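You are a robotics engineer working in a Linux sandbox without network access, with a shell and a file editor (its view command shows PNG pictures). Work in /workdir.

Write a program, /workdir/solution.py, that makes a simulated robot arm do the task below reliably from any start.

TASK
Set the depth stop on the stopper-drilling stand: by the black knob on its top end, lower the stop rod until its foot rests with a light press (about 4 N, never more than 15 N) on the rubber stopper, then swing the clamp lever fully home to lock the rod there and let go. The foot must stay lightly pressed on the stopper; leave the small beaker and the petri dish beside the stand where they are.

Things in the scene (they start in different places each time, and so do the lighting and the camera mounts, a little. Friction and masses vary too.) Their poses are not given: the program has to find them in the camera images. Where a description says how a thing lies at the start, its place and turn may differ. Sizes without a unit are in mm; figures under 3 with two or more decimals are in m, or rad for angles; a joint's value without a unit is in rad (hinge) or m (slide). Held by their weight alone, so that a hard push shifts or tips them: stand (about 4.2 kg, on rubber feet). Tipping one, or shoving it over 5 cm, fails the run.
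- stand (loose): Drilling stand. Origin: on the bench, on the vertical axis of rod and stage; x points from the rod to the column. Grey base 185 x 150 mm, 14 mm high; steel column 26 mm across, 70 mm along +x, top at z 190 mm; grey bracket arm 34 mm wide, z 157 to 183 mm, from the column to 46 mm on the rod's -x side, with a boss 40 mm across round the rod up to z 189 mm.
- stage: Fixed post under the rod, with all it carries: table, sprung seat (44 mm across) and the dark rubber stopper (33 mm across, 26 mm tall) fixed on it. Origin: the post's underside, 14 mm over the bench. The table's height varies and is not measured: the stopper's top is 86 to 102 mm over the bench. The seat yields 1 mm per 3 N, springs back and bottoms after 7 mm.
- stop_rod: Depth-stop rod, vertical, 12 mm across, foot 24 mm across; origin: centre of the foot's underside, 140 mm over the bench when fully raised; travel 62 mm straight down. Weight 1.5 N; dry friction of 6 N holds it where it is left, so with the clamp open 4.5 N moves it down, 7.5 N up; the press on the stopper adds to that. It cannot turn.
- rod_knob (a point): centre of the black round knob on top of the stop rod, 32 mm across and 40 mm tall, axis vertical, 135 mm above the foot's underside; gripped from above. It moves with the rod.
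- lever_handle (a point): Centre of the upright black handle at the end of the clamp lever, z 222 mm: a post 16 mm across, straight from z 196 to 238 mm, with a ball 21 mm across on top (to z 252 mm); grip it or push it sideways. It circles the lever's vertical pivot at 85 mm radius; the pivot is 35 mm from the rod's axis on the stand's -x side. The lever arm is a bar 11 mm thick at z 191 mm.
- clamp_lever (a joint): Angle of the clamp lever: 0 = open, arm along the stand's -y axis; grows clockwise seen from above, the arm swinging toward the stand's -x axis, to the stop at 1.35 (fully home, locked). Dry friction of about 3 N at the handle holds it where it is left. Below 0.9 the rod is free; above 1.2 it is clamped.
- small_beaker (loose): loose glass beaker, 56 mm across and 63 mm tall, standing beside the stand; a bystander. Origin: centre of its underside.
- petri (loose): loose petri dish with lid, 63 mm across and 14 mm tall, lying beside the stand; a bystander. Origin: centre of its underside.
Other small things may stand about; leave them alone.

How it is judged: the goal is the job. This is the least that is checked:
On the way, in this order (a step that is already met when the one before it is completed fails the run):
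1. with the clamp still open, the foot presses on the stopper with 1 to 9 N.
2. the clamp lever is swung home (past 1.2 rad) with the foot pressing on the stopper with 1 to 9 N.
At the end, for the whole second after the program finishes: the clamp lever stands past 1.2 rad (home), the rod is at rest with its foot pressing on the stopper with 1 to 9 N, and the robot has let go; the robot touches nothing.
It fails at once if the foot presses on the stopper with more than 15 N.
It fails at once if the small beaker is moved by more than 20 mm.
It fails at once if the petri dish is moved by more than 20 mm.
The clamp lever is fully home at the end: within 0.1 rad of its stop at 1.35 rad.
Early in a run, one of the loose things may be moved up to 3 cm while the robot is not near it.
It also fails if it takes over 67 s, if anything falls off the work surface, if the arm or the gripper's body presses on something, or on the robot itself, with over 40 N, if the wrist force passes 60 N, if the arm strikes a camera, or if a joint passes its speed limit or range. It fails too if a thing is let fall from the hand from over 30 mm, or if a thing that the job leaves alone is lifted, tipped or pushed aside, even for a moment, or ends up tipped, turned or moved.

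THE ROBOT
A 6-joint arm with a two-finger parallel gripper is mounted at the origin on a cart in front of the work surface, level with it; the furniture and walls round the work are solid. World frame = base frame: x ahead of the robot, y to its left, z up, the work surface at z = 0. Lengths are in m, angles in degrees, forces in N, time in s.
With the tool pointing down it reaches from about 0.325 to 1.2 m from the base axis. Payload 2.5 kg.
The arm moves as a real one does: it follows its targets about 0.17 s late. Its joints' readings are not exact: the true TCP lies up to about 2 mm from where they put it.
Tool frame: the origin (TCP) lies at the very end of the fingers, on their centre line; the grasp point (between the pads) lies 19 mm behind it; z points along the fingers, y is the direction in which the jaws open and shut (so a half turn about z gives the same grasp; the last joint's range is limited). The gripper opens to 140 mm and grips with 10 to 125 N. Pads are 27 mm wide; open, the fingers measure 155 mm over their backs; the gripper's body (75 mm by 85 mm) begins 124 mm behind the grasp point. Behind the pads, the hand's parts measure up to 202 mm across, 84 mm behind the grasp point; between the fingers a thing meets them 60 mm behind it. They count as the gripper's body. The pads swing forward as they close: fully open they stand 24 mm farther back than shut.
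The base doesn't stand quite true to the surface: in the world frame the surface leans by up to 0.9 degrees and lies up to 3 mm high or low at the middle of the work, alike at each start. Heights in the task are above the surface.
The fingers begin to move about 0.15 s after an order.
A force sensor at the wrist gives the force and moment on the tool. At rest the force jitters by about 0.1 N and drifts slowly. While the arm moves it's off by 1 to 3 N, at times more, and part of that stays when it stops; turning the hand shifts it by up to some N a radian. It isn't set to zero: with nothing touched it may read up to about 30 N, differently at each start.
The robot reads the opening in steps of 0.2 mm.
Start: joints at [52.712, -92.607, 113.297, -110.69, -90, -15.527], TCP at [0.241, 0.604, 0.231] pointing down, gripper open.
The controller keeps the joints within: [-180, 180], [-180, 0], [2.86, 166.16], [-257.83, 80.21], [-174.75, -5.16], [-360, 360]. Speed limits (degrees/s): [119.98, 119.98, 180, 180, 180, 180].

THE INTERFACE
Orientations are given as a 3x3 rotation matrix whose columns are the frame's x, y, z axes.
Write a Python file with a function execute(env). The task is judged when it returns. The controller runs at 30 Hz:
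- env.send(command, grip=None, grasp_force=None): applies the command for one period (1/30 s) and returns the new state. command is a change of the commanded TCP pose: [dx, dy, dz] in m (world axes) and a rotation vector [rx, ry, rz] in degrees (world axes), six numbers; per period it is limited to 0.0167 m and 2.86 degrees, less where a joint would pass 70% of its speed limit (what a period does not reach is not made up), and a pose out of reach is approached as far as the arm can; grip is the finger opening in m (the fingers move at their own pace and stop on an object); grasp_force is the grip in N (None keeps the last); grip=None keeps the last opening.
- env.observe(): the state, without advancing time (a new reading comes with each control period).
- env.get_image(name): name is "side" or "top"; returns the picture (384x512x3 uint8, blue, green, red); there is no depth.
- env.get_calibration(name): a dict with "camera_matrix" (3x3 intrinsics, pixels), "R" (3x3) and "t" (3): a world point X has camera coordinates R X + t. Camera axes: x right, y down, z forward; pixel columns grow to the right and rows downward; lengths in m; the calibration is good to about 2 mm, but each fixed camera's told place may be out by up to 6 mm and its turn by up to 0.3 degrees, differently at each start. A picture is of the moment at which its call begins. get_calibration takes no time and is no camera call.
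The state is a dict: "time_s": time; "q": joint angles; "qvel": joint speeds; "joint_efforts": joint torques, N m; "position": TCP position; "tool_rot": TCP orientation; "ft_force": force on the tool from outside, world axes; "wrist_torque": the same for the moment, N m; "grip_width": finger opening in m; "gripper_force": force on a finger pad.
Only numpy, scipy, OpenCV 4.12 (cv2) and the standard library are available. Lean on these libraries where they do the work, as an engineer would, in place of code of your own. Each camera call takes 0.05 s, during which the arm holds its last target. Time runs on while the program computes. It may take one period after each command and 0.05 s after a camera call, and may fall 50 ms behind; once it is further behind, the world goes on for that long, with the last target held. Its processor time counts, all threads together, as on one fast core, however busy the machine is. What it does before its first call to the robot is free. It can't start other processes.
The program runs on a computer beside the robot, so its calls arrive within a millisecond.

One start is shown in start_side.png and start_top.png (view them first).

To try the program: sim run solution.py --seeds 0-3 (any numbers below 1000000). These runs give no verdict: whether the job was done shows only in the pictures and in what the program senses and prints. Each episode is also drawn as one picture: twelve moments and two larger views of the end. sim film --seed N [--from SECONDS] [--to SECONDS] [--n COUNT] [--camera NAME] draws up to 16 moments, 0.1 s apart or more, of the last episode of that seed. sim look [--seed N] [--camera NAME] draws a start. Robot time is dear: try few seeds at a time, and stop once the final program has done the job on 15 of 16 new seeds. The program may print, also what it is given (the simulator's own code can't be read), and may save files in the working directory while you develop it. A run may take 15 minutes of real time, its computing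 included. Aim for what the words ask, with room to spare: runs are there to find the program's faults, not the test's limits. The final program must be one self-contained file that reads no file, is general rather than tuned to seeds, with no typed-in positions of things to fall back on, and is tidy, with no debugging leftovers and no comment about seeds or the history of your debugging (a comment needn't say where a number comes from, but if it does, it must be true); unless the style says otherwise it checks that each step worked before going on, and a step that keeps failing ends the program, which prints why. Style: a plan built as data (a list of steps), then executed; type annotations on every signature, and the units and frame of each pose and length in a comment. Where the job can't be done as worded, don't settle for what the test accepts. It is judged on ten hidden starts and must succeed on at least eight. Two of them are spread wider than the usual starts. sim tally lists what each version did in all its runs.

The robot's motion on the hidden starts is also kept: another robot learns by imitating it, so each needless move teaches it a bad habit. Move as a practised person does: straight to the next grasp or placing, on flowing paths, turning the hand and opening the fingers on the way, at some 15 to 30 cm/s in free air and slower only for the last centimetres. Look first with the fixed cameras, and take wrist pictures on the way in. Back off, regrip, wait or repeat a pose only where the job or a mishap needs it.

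View /workdir/start_side.png

View /workdir/start_top.png

```bash
cd /workdir; ls -la; sim --help; sim run --help; sim look --help; sim film --help; nproc; python3 -V
```

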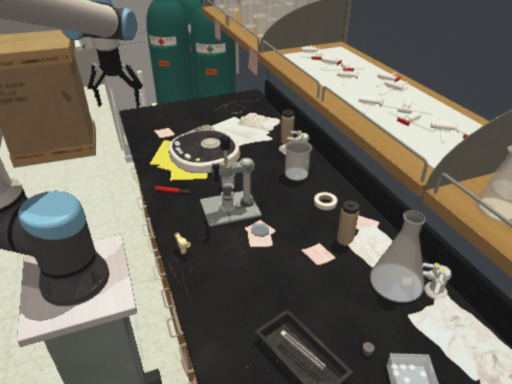

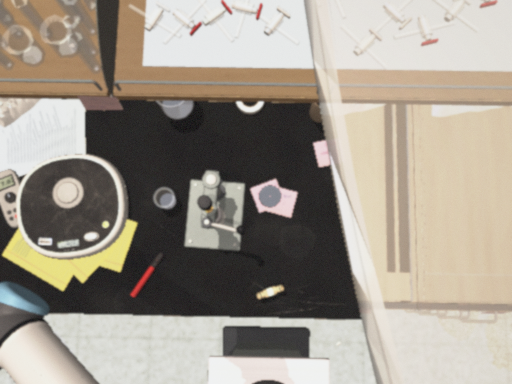

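```text
total 572
drwxr-xr-x  3 agent agent   4096 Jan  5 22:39 .
drwxr-xr-x 23 root  root    4096 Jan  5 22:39 ..
drwxr-xr-x  2 agent agent   4096 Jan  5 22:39 pics
-rw-r--r--  1 agent agent 279998 Jan  1  1970 start_side.png
-rw-r--r--  1 agent agent 287796 Jan  1  1970 start_top.png
usage: sim [-h] {run,look,film,tally} ...

positional arguments:
  {run,look,film,tally}

options:
  -h, --help            show this help message and exit
usage: sim run [-h] [--seeds SEEDS] [--film] program

positional arguments:
  program

options:
  -h, --help     show this help message and exit
  --seeds SEEDS
  --film
usage: sim look [-h] [--seed SEED] [--camera CAMERA]

options:
  -h, --help       show this help message and exit
  --seed SEED
  --camera CAMERA
usage: sim film [-h] [--seed SEED] [--from START] [--to STOP] [--n N]
                [--camera CAMERA]

options:
  -h, --help       show this help message and exit
  --seed SEED
  --from START
  --to STOP
  --n N
  --camera CAMERA
4
Python 3.13.15
```

```bash
cd /workdir; mkdir -p d; cat > grab.py <<'E'
import numpy as np, pickle, time, hashlib
def execute(env):
    o={'s':env.observe()}
    for n in ('top','side'):
        o[n]=[env.get_image(n) for _ in range(3)]; o[n+'c']=env.get_calibration(n)
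    k='%d'%(time.time()*1000)+hashlib.md5(o['top'][0].tobytes()).hexdigest()[:4]
    pickle.dump(o,open('/workdir/d/%s.pkl'%k,'wb'))
    print(k); print(o['topc'],o['sidec'],o['s'])
E
time sim run grab.py --seeds 0-5; ls d pics; sim look --seed 6; ls pics
```

```text
seed 0: ran (1.6 s)
  peaks (forces smoothed over 0.04 s; joint_speed as a share of its limit): {'wrist_N': 0.03, 'joint_speed': 0.0}
  printed:
    17992150105152263
    {'camera_matrix': array([[544.29040918,   0.        , 256.07759588],
           [  0.        , 544.29040918, 196.22985546],
           [  0.        ,   0.        ,   1.        ]]), 'R': array([[ 2.57258343e-03, -9.99918315e-01, -1.25197524e-02],
           [-9.83244595e-01, -2.47260904e-04, -1.82290989e-01],
           [ 1.82273003e-01,  1.27789376e-02, -9.83164916e-01]]), 't': array([0.03716682, 0.59323582, 1.37896976])} {'camera_matrix': array([[425.9823292 ,   0.        , 246.72521023],
           [  0.        , 425.9823292 , 187.87051301],
           [  0.        ,   0.        ,   1.        ]]), 'R': array([[ 0.9295757 , -0.36759544, -0.0276155 ],
           [-0.23076293, -0.52185917, -0.82122559],
           [ 0.28746738,  0.76976399, -0.569935  ]]), 't': array([-0.50528399,  0.27437796,  1.24021   ])} {'time_s': 0.0, 'q': array([  52.71092591,  -92.60782255,  113.29895627, -110.68927161,
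            -90.00025129,  -15.530249  ]), 'qvel': array([ 0.05437687, -0.02785095, -0.15505864,  0.00504276, -0.13874601,
           -0.00733618]), 'joint_efforts': array([-8.12044467e-02, -4.09267858e+01, -4.45214811e+01, -4.25717624e+00,
           -3.98159801e-02,  8.45375631e-03]), 'position': array([0.24098426, 0.60366573, 0.23119378]), 'tool_rot': array([[ 3.70700494e-01,  9.28752466e-01, -1.62003484e-05],
           [ 9.28752466e-01, -3.70700495e-01, -2.85137824e-05],
           [-3.24877229e-05, -4.47604027e-06, -9.99999999e-01]]), 'ft_force': array([  3.8981582 ,   7.57618475, -12.69546265]), 'wrist_torque': array([ 0.18463335, -0.22924878, -0.07928744]), 'gripper_force': 0.0, 'grip_width': 0.13991900000000002}
seed 1: ran (1.6 s)
  peaks (forces smoothed over 0.04 s; joint_speed as a share of its limit): {'wrist_N': 0.03, 'joint_speed': 0.0}
  printed:
    179921501072753f5
    {'camera_matrix': array([[544.29040918,   0.        , 256.07759588],
           [  0.        , 544.29040918, 196.22985546],
           [  0.        ,   0.        ,   1.        ]]), 'R': array([[-0.01908415, -0.9997553 , -0.01118679],
           [-0.98723956,  0.02061209, -0.15790251],
           [ 0.15809445,  0.00803061, -0.98739134]]), 't': array([0.03172189, 0.55769085, 1.38881545])} {'camera_matrix': array([[425.9823292 ,   0.        , 246.72521023],
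           [  0.        , 425.9823292 , 187.87051301],
           [  0.        ,   0.        ,   1.        ]]), 'R': array([[ 0.9358312 , -0.35206761, -0.01638195],
           [-0.22248577, -0.55406299, -0.80219342],
           [ 0.27334969,  0.75436238, -0.59683946]]), 't': array([-0.51571167,  0.24846077,  1.25758318])} {'time_s': 0.0, 'q': array([  52.71236862,  -92.60650037,  113.29694429, -110.69070767,
            -89.99984374,  -15.52643296]), 'qvel': array([-0.01156369,  0.01863254, -0.14099466,  0.04076024,  0.04474597,
            0.07586566]), 'joint_efforts': array([-7.66539682e-02, -4.09543025e+01, -4.45110953e+01, -4.25405994e+00,
           -1.66277544e-02,  1.96011841e-02]), 'position': array([0.24098515, 0.60369716, 0.23120531]), 'tool_rot': array([[ 3.70738966e-01,  9.28737110e-01,  6.19106382e-07],
           [ 9.28737110e-01, -3.70738966e-01,  5.31470469e-06],
           [ 5.16549033e-06, -1.39538105e-06, -1.00000000e+00]]), 'ft_force': array([ 1.15140565, -7.16276084, -3.27208227]), 'wrist_torque': array([-0.07147627,  0.03341588, -0.08666046]), 'gripper_force': 0.0, 'grip_width': 0.13991900000000002}
seed 2: ran (1.6 s)
  peaks (forces smoothed over 0.04 s; joint_speed as a share of its limit): {'wrist_N': 0.03, 'joint_speed': 0.0}
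  printed:
    17992150107760c99
    {'camera_matrix': array([[544.29040918,   0.        , 256.07759588],
           [  0.        , 544.29040918, 196.22985546],
           [  0.        ,   0.        ,   1.        ]]), 'R': array([[-0.02904508, -0.99931647, -0.02286857],
           [-0.98366662,  0.03264108, -0.17701566],
           [ 0.17764112,  0.01735362, -0.98394232]]), 't': array([0.04438739, 0.57622163, 1.40810472])} {'camera_matrix': array([[425.9823292 ,   0.        , 246.72521023],
           [  0.        , 425.9823292 , 187.87051301],
           [  0.        ,   0.        ,   1.        ]]), 'R': array([[ 0.93520695, -0.3534037 , -0.02222108],
           [-0.21636745, -0.52063924, -0.82590551],
           [ 0.2803089 ,  0.77720049, -0.5633705 ]]), 't': array([-0.51802823,  0.29714607,  1.24702403])} {'time_s': 0.0, 'q': array([  52.7143105 ,  -92.60645099,  113.29787218, -110.68940615,
            -90.00141338,  -15.52527552]), 'qvel': array([-0.02345485, -0.0409026 ,  0.00107082,  0.07913332, -0.00145814,
           -0.07745154]), 'joint_efforts': array([-8.11290633e-02, -4.09727996e+01, -4.45223012e+01, -4.25759456e+00,
           -3.79119157e-02, -1.50554600e-02]), 'position': array([0.2409621 , 0.60368563, 0.23119145]), 'tool_rot': array([[ 3.70726250e-01,  9.28742186e-01, -1.67849940e-06],
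           [ 9.28742185e-01, -3.70726249e-01, -4.29250493e-05],
           [-4.04885679e-05,  1.43545493e-05, -9.99999999e-01]]), 'ft_force': array([ -0.2907049 ,  -2.77865447, -10.87897864]), 'wrist_torque': array([ 0.0996301 ,  0.14613847, -0.03884125]), 'gripper_force': 0.0, 'grip_width': 0.13991900000000002}
seed 3: ran (1.6 s)
  peaks (forces smoothed over 0.04 s; joint_speed as a share of its limit): {'wrist_N': 0.03, 'joint_speed': 0.0}
  printed:
    1799215010629d39f
    {'camera_matrix': array([[544.29040918,   0.        , 256.07759588],
           [  0.        , 544.29040918, 196.22985546],
           [  0.        ,   0.        ,   1.        ]]), 'R': array([[-0.01236783, -0.99972942, -0.0197009 ],
           [-0.98619382,  0.0154494 , -0.16487289],
           [ 0.16513265,  0.01738979, -0.98611805]]), 't': array([0.03410731, 0.57315643, 1.40775354])} {'camera_matrix': array([[425.9823292 ,   0.        , 246.72521023],
           [  0.        , 425.9823292 , 187.87051301],
           [  0.        ,   0.        ,   1.        ]]), 'R': array([[ 0.93886359, -0.34384672,  0.01745252],
           [-0.18474874, -0.54592988, -0.81720773],
           [ 0.29052205,  0.76402225, -0.57607893]]), 't': array([-0.52549933,  0.24921898,  1.2503923 ])} {'time_s': 0.0, 'q': array([  52.71291125,  -92.60671058,  113.29643121, -110.68957011,
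            -89.99790201,  -15.52719314]), 'qvel': array([-0.03915845,  0.04946676, -0.04913175,  0.09811481, -0.07807441,
           -0.05505873]), 'joint_efforts': array([-9.86920586e-02, -4.10038765e+01, -4.45270286e+01, -4.23405247e+00,
           -2.80097426e-02, -2.94914031e-03]), 'position': array([0.24096832, 0.60370501, 0.23121108]), 'tool_rot': array([[ 3.70717848e-01,  9.28745539e-01, -3.07242768e-05],
           [ 9.28745540e-01, -3.70717847e-01,  2.00926010e-05],
           [ 7.27087581e-06, -3.59837209e-05, -9.99999999e-01]]), 'ft_force': array([ 3.55780903, -0.04680275,  0.26878027]), 'wrist_torque': array([-0.00494245, -0.0457766 , -0.01973689]), 'gripper_force': 0.0, 'grip_width': 0.13991900000000002}
seed 4: ran (1.6 s)
  peaks (forces smoothed over 0.04 s; joint_speed as a share of its limit): {'wrist_N': 0.03, 'joint_speed': 0.0}
  printed:
    1799215015780a436
    {'camera_matrix': array([[544.29040918,   0.        , 256.07759588],
           [  0.        , 544.29040918, 196.22985546],
           [  0.        ,   0.        ,   1.        ]]), 'R': array([[-0.03250729, -0.9994037 , -0.01164151],
           [-0.98239423,  0.03409364, -0.18368233],
           [ 0.1839697 ,  0.00546554, -0.98291672]]), 't': array([0.03512329, 0.59516465, 1.36995911])} {'camera_matrix': array([[425.9823292 ,   0.        , 246.72521023],
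           [  0.        , 425.9823292 , 187.87051301],
           [  0.        ,   0.        ,   1.        ]]), 'R': array([[ 0.93517377, -0.35406264,  0.0094693 ],
           [-0.197796  , -0.54423638, -0.81528125],
           [ 0.29381417,  0.76055665, -0.57898776]]), 't': array([-0.53119123,  0.26475383,  1.24557179])} {'time_s': 0.0, 'q': array([  52.71270862,  -92.60643963,  113.29746478, -110.68841329,
            -89.9995428 ,  -15.52729148]), 'qvel': array([-0.00372811,  0.02440339, -0.08668977,  0.00216519, -0.10324818,
            0.01534627]), 'joint_efforts': array([-8.47886143e-02, -4.09890810e+01, -4.45271226e+01, -4.24927307e+00,
           -5.66782619e-02, -1.14228723e-02]), 'position': array([0.24096826, 0.60368424, 0.23119389]), 'tool_rot': array([[ 3.70719538e-01,  9.28744864e-01, -3.39650424e-05],
           [ 9.28744864e-01, -3.70719539e-01, -3.14340761e-05],
           [-4.17857417e-05, -1.98916326e-05, -9.99999999e-01]]), 'ft_force': array([-8.8177311 , -0.70793507, -2.68422383]), 'wrist_torque': array([ 0.0099001 ,  0.27354879, -0.09202403]), 'gripper_force': 0.0, 'grip_width': 0.13991900000000002}
seed 5: ran (1.6 s)
  peaks (forces smoothed over 0.04 s; joint_speed as a share of its limit): {'wrist_N': 0.03, 'joint_speed': 0.0}
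  printed:
    17992150158709da7
    {'camera_matrix': array([[544.29040918,   0.        , 256.07759588],
           [  0.        , 544.29040918, 196.22985546],
           [  0.        ,   0.        ,   1.        ]]), 'R': array([[-0.01962518, -0.99970539, -0.01428213],
           [-0.9817113 ,  0.02197353, -0.18910338],
           [ 0.1893615 ,  0.01030974, -0.98185332]]), 't': array([0.03433808, 0.5835756 , 1.40093495])} {'camera_matrix': array([[425.9823292 ,   0.        , 246.72521023],
           [  0.        , 425.9823292 , 187.87051301],
           [  0.        ,   0.        ,   1.        ]]), 'R': array([[ 0.94311559, -0.33157562, -0.02430211],
           [-0.20719995, -0.5290344 , -0.82291602],
           [ 0.26000224,  0.78114033, -0.56764304]]), 't': array([-0.5032853 ,  0.27506037,  1.25610973])} {'time_s': 0.0, 'q': array([  52.71301994,  -92.6079694 ,  113.29708965, -110.69177021,
            -89.99926873,  -15.52910427]), 'qvel': array([ 0.03260445,  0.10245929, -0.10605557, -0.0403792 , -0.02984833,
           -0.00883545]), 'joint_efforts': array([-8.27129842e-02, -4.10275405e+01, -4.45481406e+01, -4.23960131e+00,
           -6.23102873e-02,  9.82950834e-03]), 'position': array([0.24097782, 0.60370525, 0.23122193]), 'tool_rot': array([[ 3.70685106e-01,  9.28758608e-01,  1.78645323e-05],
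           [ 9.28758607e-01, -3.70685107e-01,  4.45294588e-05],
           [ 4.79792343e-05,  8.54309541e-08, -9.99999999e-01]]), 'ft_force': array([ 1.76859006, -8.92381059, -1.73225481]), 'wrist_torque': array([-0.54180332, -0.18031094,  0.36763094]), 'gripper_force': 0.0, 'grip_width': 0.13991900000000002}
6 run
d:
17992150105152263.pkl
1799215010629d39f.pkl
179921501072753f5.pkl
17992150107760c99.pkl
1799215015780a436.pkl
17992150158709da7.pkl

pics:
picture: /workdir/pics/look_1.png
look_1.png

real	0m12.798s
user	0m0.022s
sys	0m0.011s
```

```bash
cd /workdir; cd d; mv 17992150105152263.pkl 0.pkl; mv *53f5.pkl 1.pkl; mv *0c99.pkl 2.pkl; mv *d39f.pkl 3.pkl; mv *a436.pkl 4.pkl; mv *9da7.pkl 5.pkl; cd ..
cat > crop.py <<'E'
import pickle,numpy as np,cv2
for n in ('top','side'):
    T=[]
    for s in range(6):
        o=pickle.load(open(f'd/{s}.pkl','rb')); c=o[n+'c']
        p=c['camera_matrix']@(c['R']@np.array([.54,.08,.1])+c['t']);u,v=(p[:2]/p[2]).astype(int)
        print(-c['R'].T@c['t'], np.std(o[n][0].astype(float)-o[n][1]))
        im=o[n][0][v-75:v+75,u-75:u+75]
        T.append(cv2.resize(im,None,fx=4,fy=4,interpolation=cv2.INTER_CUBIC))
    cv2.imwrite(f'c_{n}.png',np.vstack([np.hstack(T[:3]),np.hstack(T[3:])]))
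E
python3 crop.py
```

View /workdir/c_top.png

View /workdir/c_side.png

View /workdir/pics/look_1.png

```text
[0.33185134 0.0196887  1.46436155] 2.5313876602693193
[0.33161583 0.00906592 1.45971999] 2.555028169549523
[3.17961913e-01 1.11284862e-03 1.48850915e+00] 2.501240815604455
[3.33199090e-01 7.62614937e-04 1.48338108e+00] 2.4739278762994013
[0.33379711 0.00732345 1.45628583] 2.404216048587597
[0.30829351 0.00706147 1.48635916] 2.4258928806206304
[ 0.17649606 -0.99722243  0.91821162] 1.215939201885758
[ 0.19413809 -0.9925759   0.94144051] 1.2400818544818617
[ 0.19920441 -0.99755488  0.93643998] 1.256441193394628
[ 0.17614855 -0.99996268  0.93315963] 1.2173942204830326
[ 0.18315672 -0.99131421  0.94204966] 1.1234474803023513
[ 0.20505737 -1.0025587   0.92714265] 1.285130606268813
```

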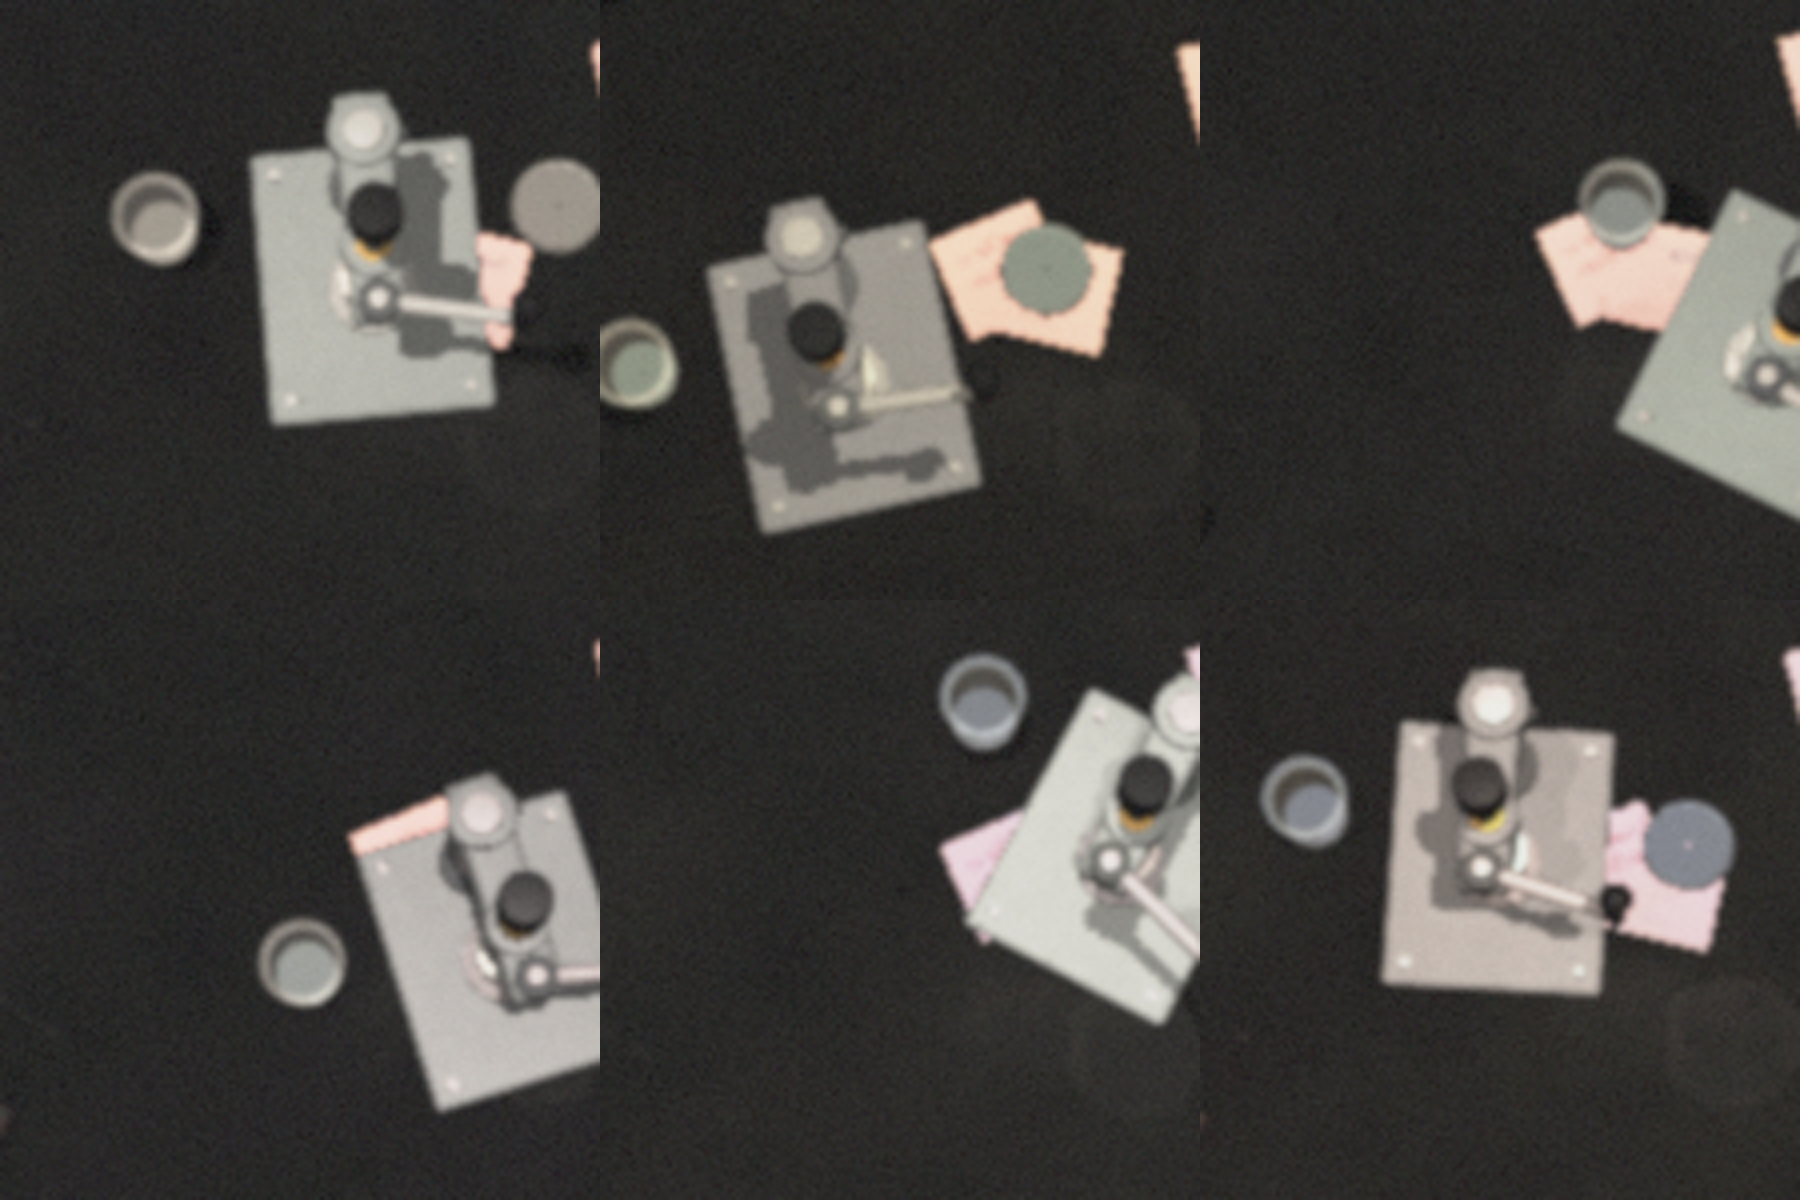

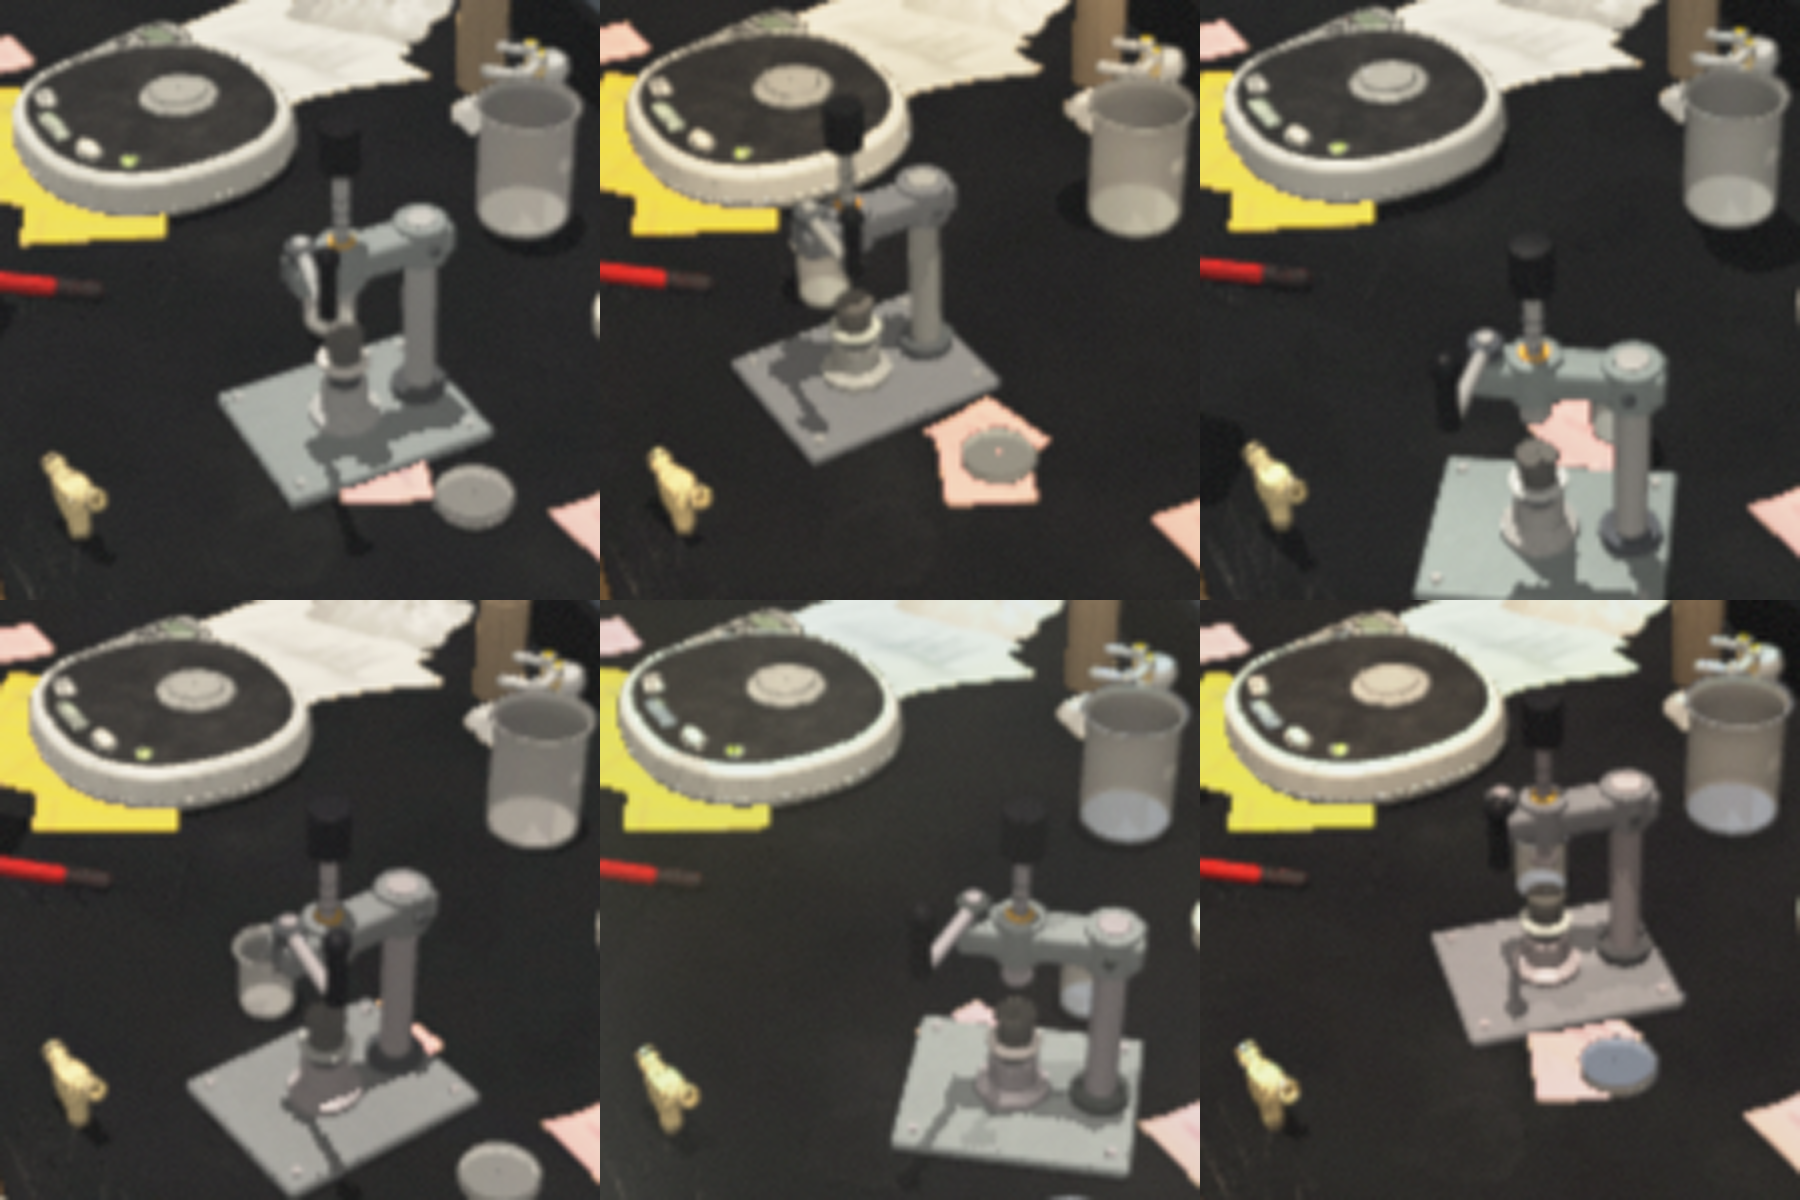

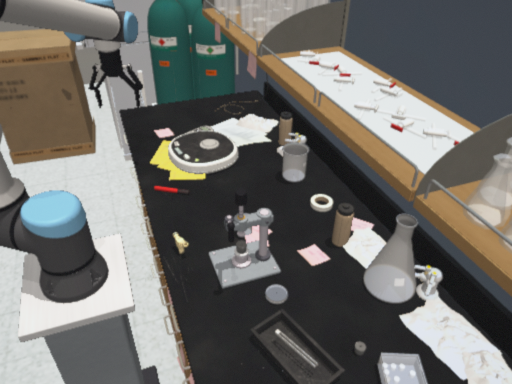

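```bash
cd /workdir; sed -i "s/; print(o\['topc'\].*//" grab.py; sim run grab.py --seeds 6-19 > g.log; python3 - <<'E'
import re,os
t=open('g.log').read()
for s,k in re.findall(r'seed (\d+):.*?printed:\s+(\w+)',t,re.S): os.rename(f'd/{k}.pkl',f'd/{s}.pkl')
E
cat > err.py <<'E'
import pickle,numpy as np,cv2
def rect(im,c,x0,y0,w,h,res,z=0):
    P=c['camera_matrix']@np.c_[c['R'],c['t']]
    H=P@np.array([[0,-res,x0],[-res,0,y0],[0,0,z],[0,0,1]])
    return cv2.warpPerspective(im,H,(w,h),flags=cv2.INTER_CUBIC|cv2.WARP_INVERSE_MAP)
O=[pickle.load(open(f'd/{s}.pkl','rb')) for s in range(20)]
for n in('top','side'):
    R=[cv2.cvtColor(rect(o[n][0],o[n+'c'],.5,.62,400,220,.001),6).astype(np.float32) for o in O]
    D=[]
    for r in R:
        m=cv2.matchTemplate(r,R[0][35:-35,35:-35],cv2.TM_CCOEFF_NORMED);D.append(cv2.minMaxLoc(m)[3])
    D=np.array(D,float);D-=D.mean(0);print(n,'y,x',D.T.round(),D.std(0))
cv2.imwrite('a.png',np.vstack([np.hstack([o['top'][0][80:384,60:400] for o in O[i:i+5]]) for i in range(0,20,5)]))
T=[]
for s,n,u,v in((0,'top',243,188),(5,'top',225,185),(2,'side',250,195),(4,'side',268,188)):
    im=np.mean(O[s][n],0)[v-50:v+50,u-50:u+50];T.append(cv2.resize((255*(im/255)**.7).astype(np.uint8),None,fx=8,fy=8,interpolation=cv2.INTER_CUBIC))
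cv2.imwrite('b.png',np.vstack([np.hstack(T[:2]),np.hstack(T[2:])]))
E
python3 err.py
```

View /workdir/a.png

View /workdir/b.png

```text
top y,x [[ 1. -5. -1.  8.  1.  3.  4.  2.  3. -0. -1.  4. -3. -1. -4. -3.  7. -1.
  -3. -5.]
 [-5.  4. -6.  1.  4. -1.  1. -1.  0. -9. -1.  8. -2. -5.  4.  2.  3.  6.
  -2. -2.]] [3.63455637 4.15301096]
side y,x [[ -0.  10. -10.  12.   2.  -8.  -4.  -4.  14.  -6. -14.  -8.   0.  -2.
   10.   4.   6.  12. -12.   0.]
 [  1.  -4.  -5.  -5.   2.   2.  -9.   3.  -2.   6.   0.  -2.   7.   1.
    4.   0.  -2.   4.   0.  -2.]] [8.17006732 3.86619968]
```

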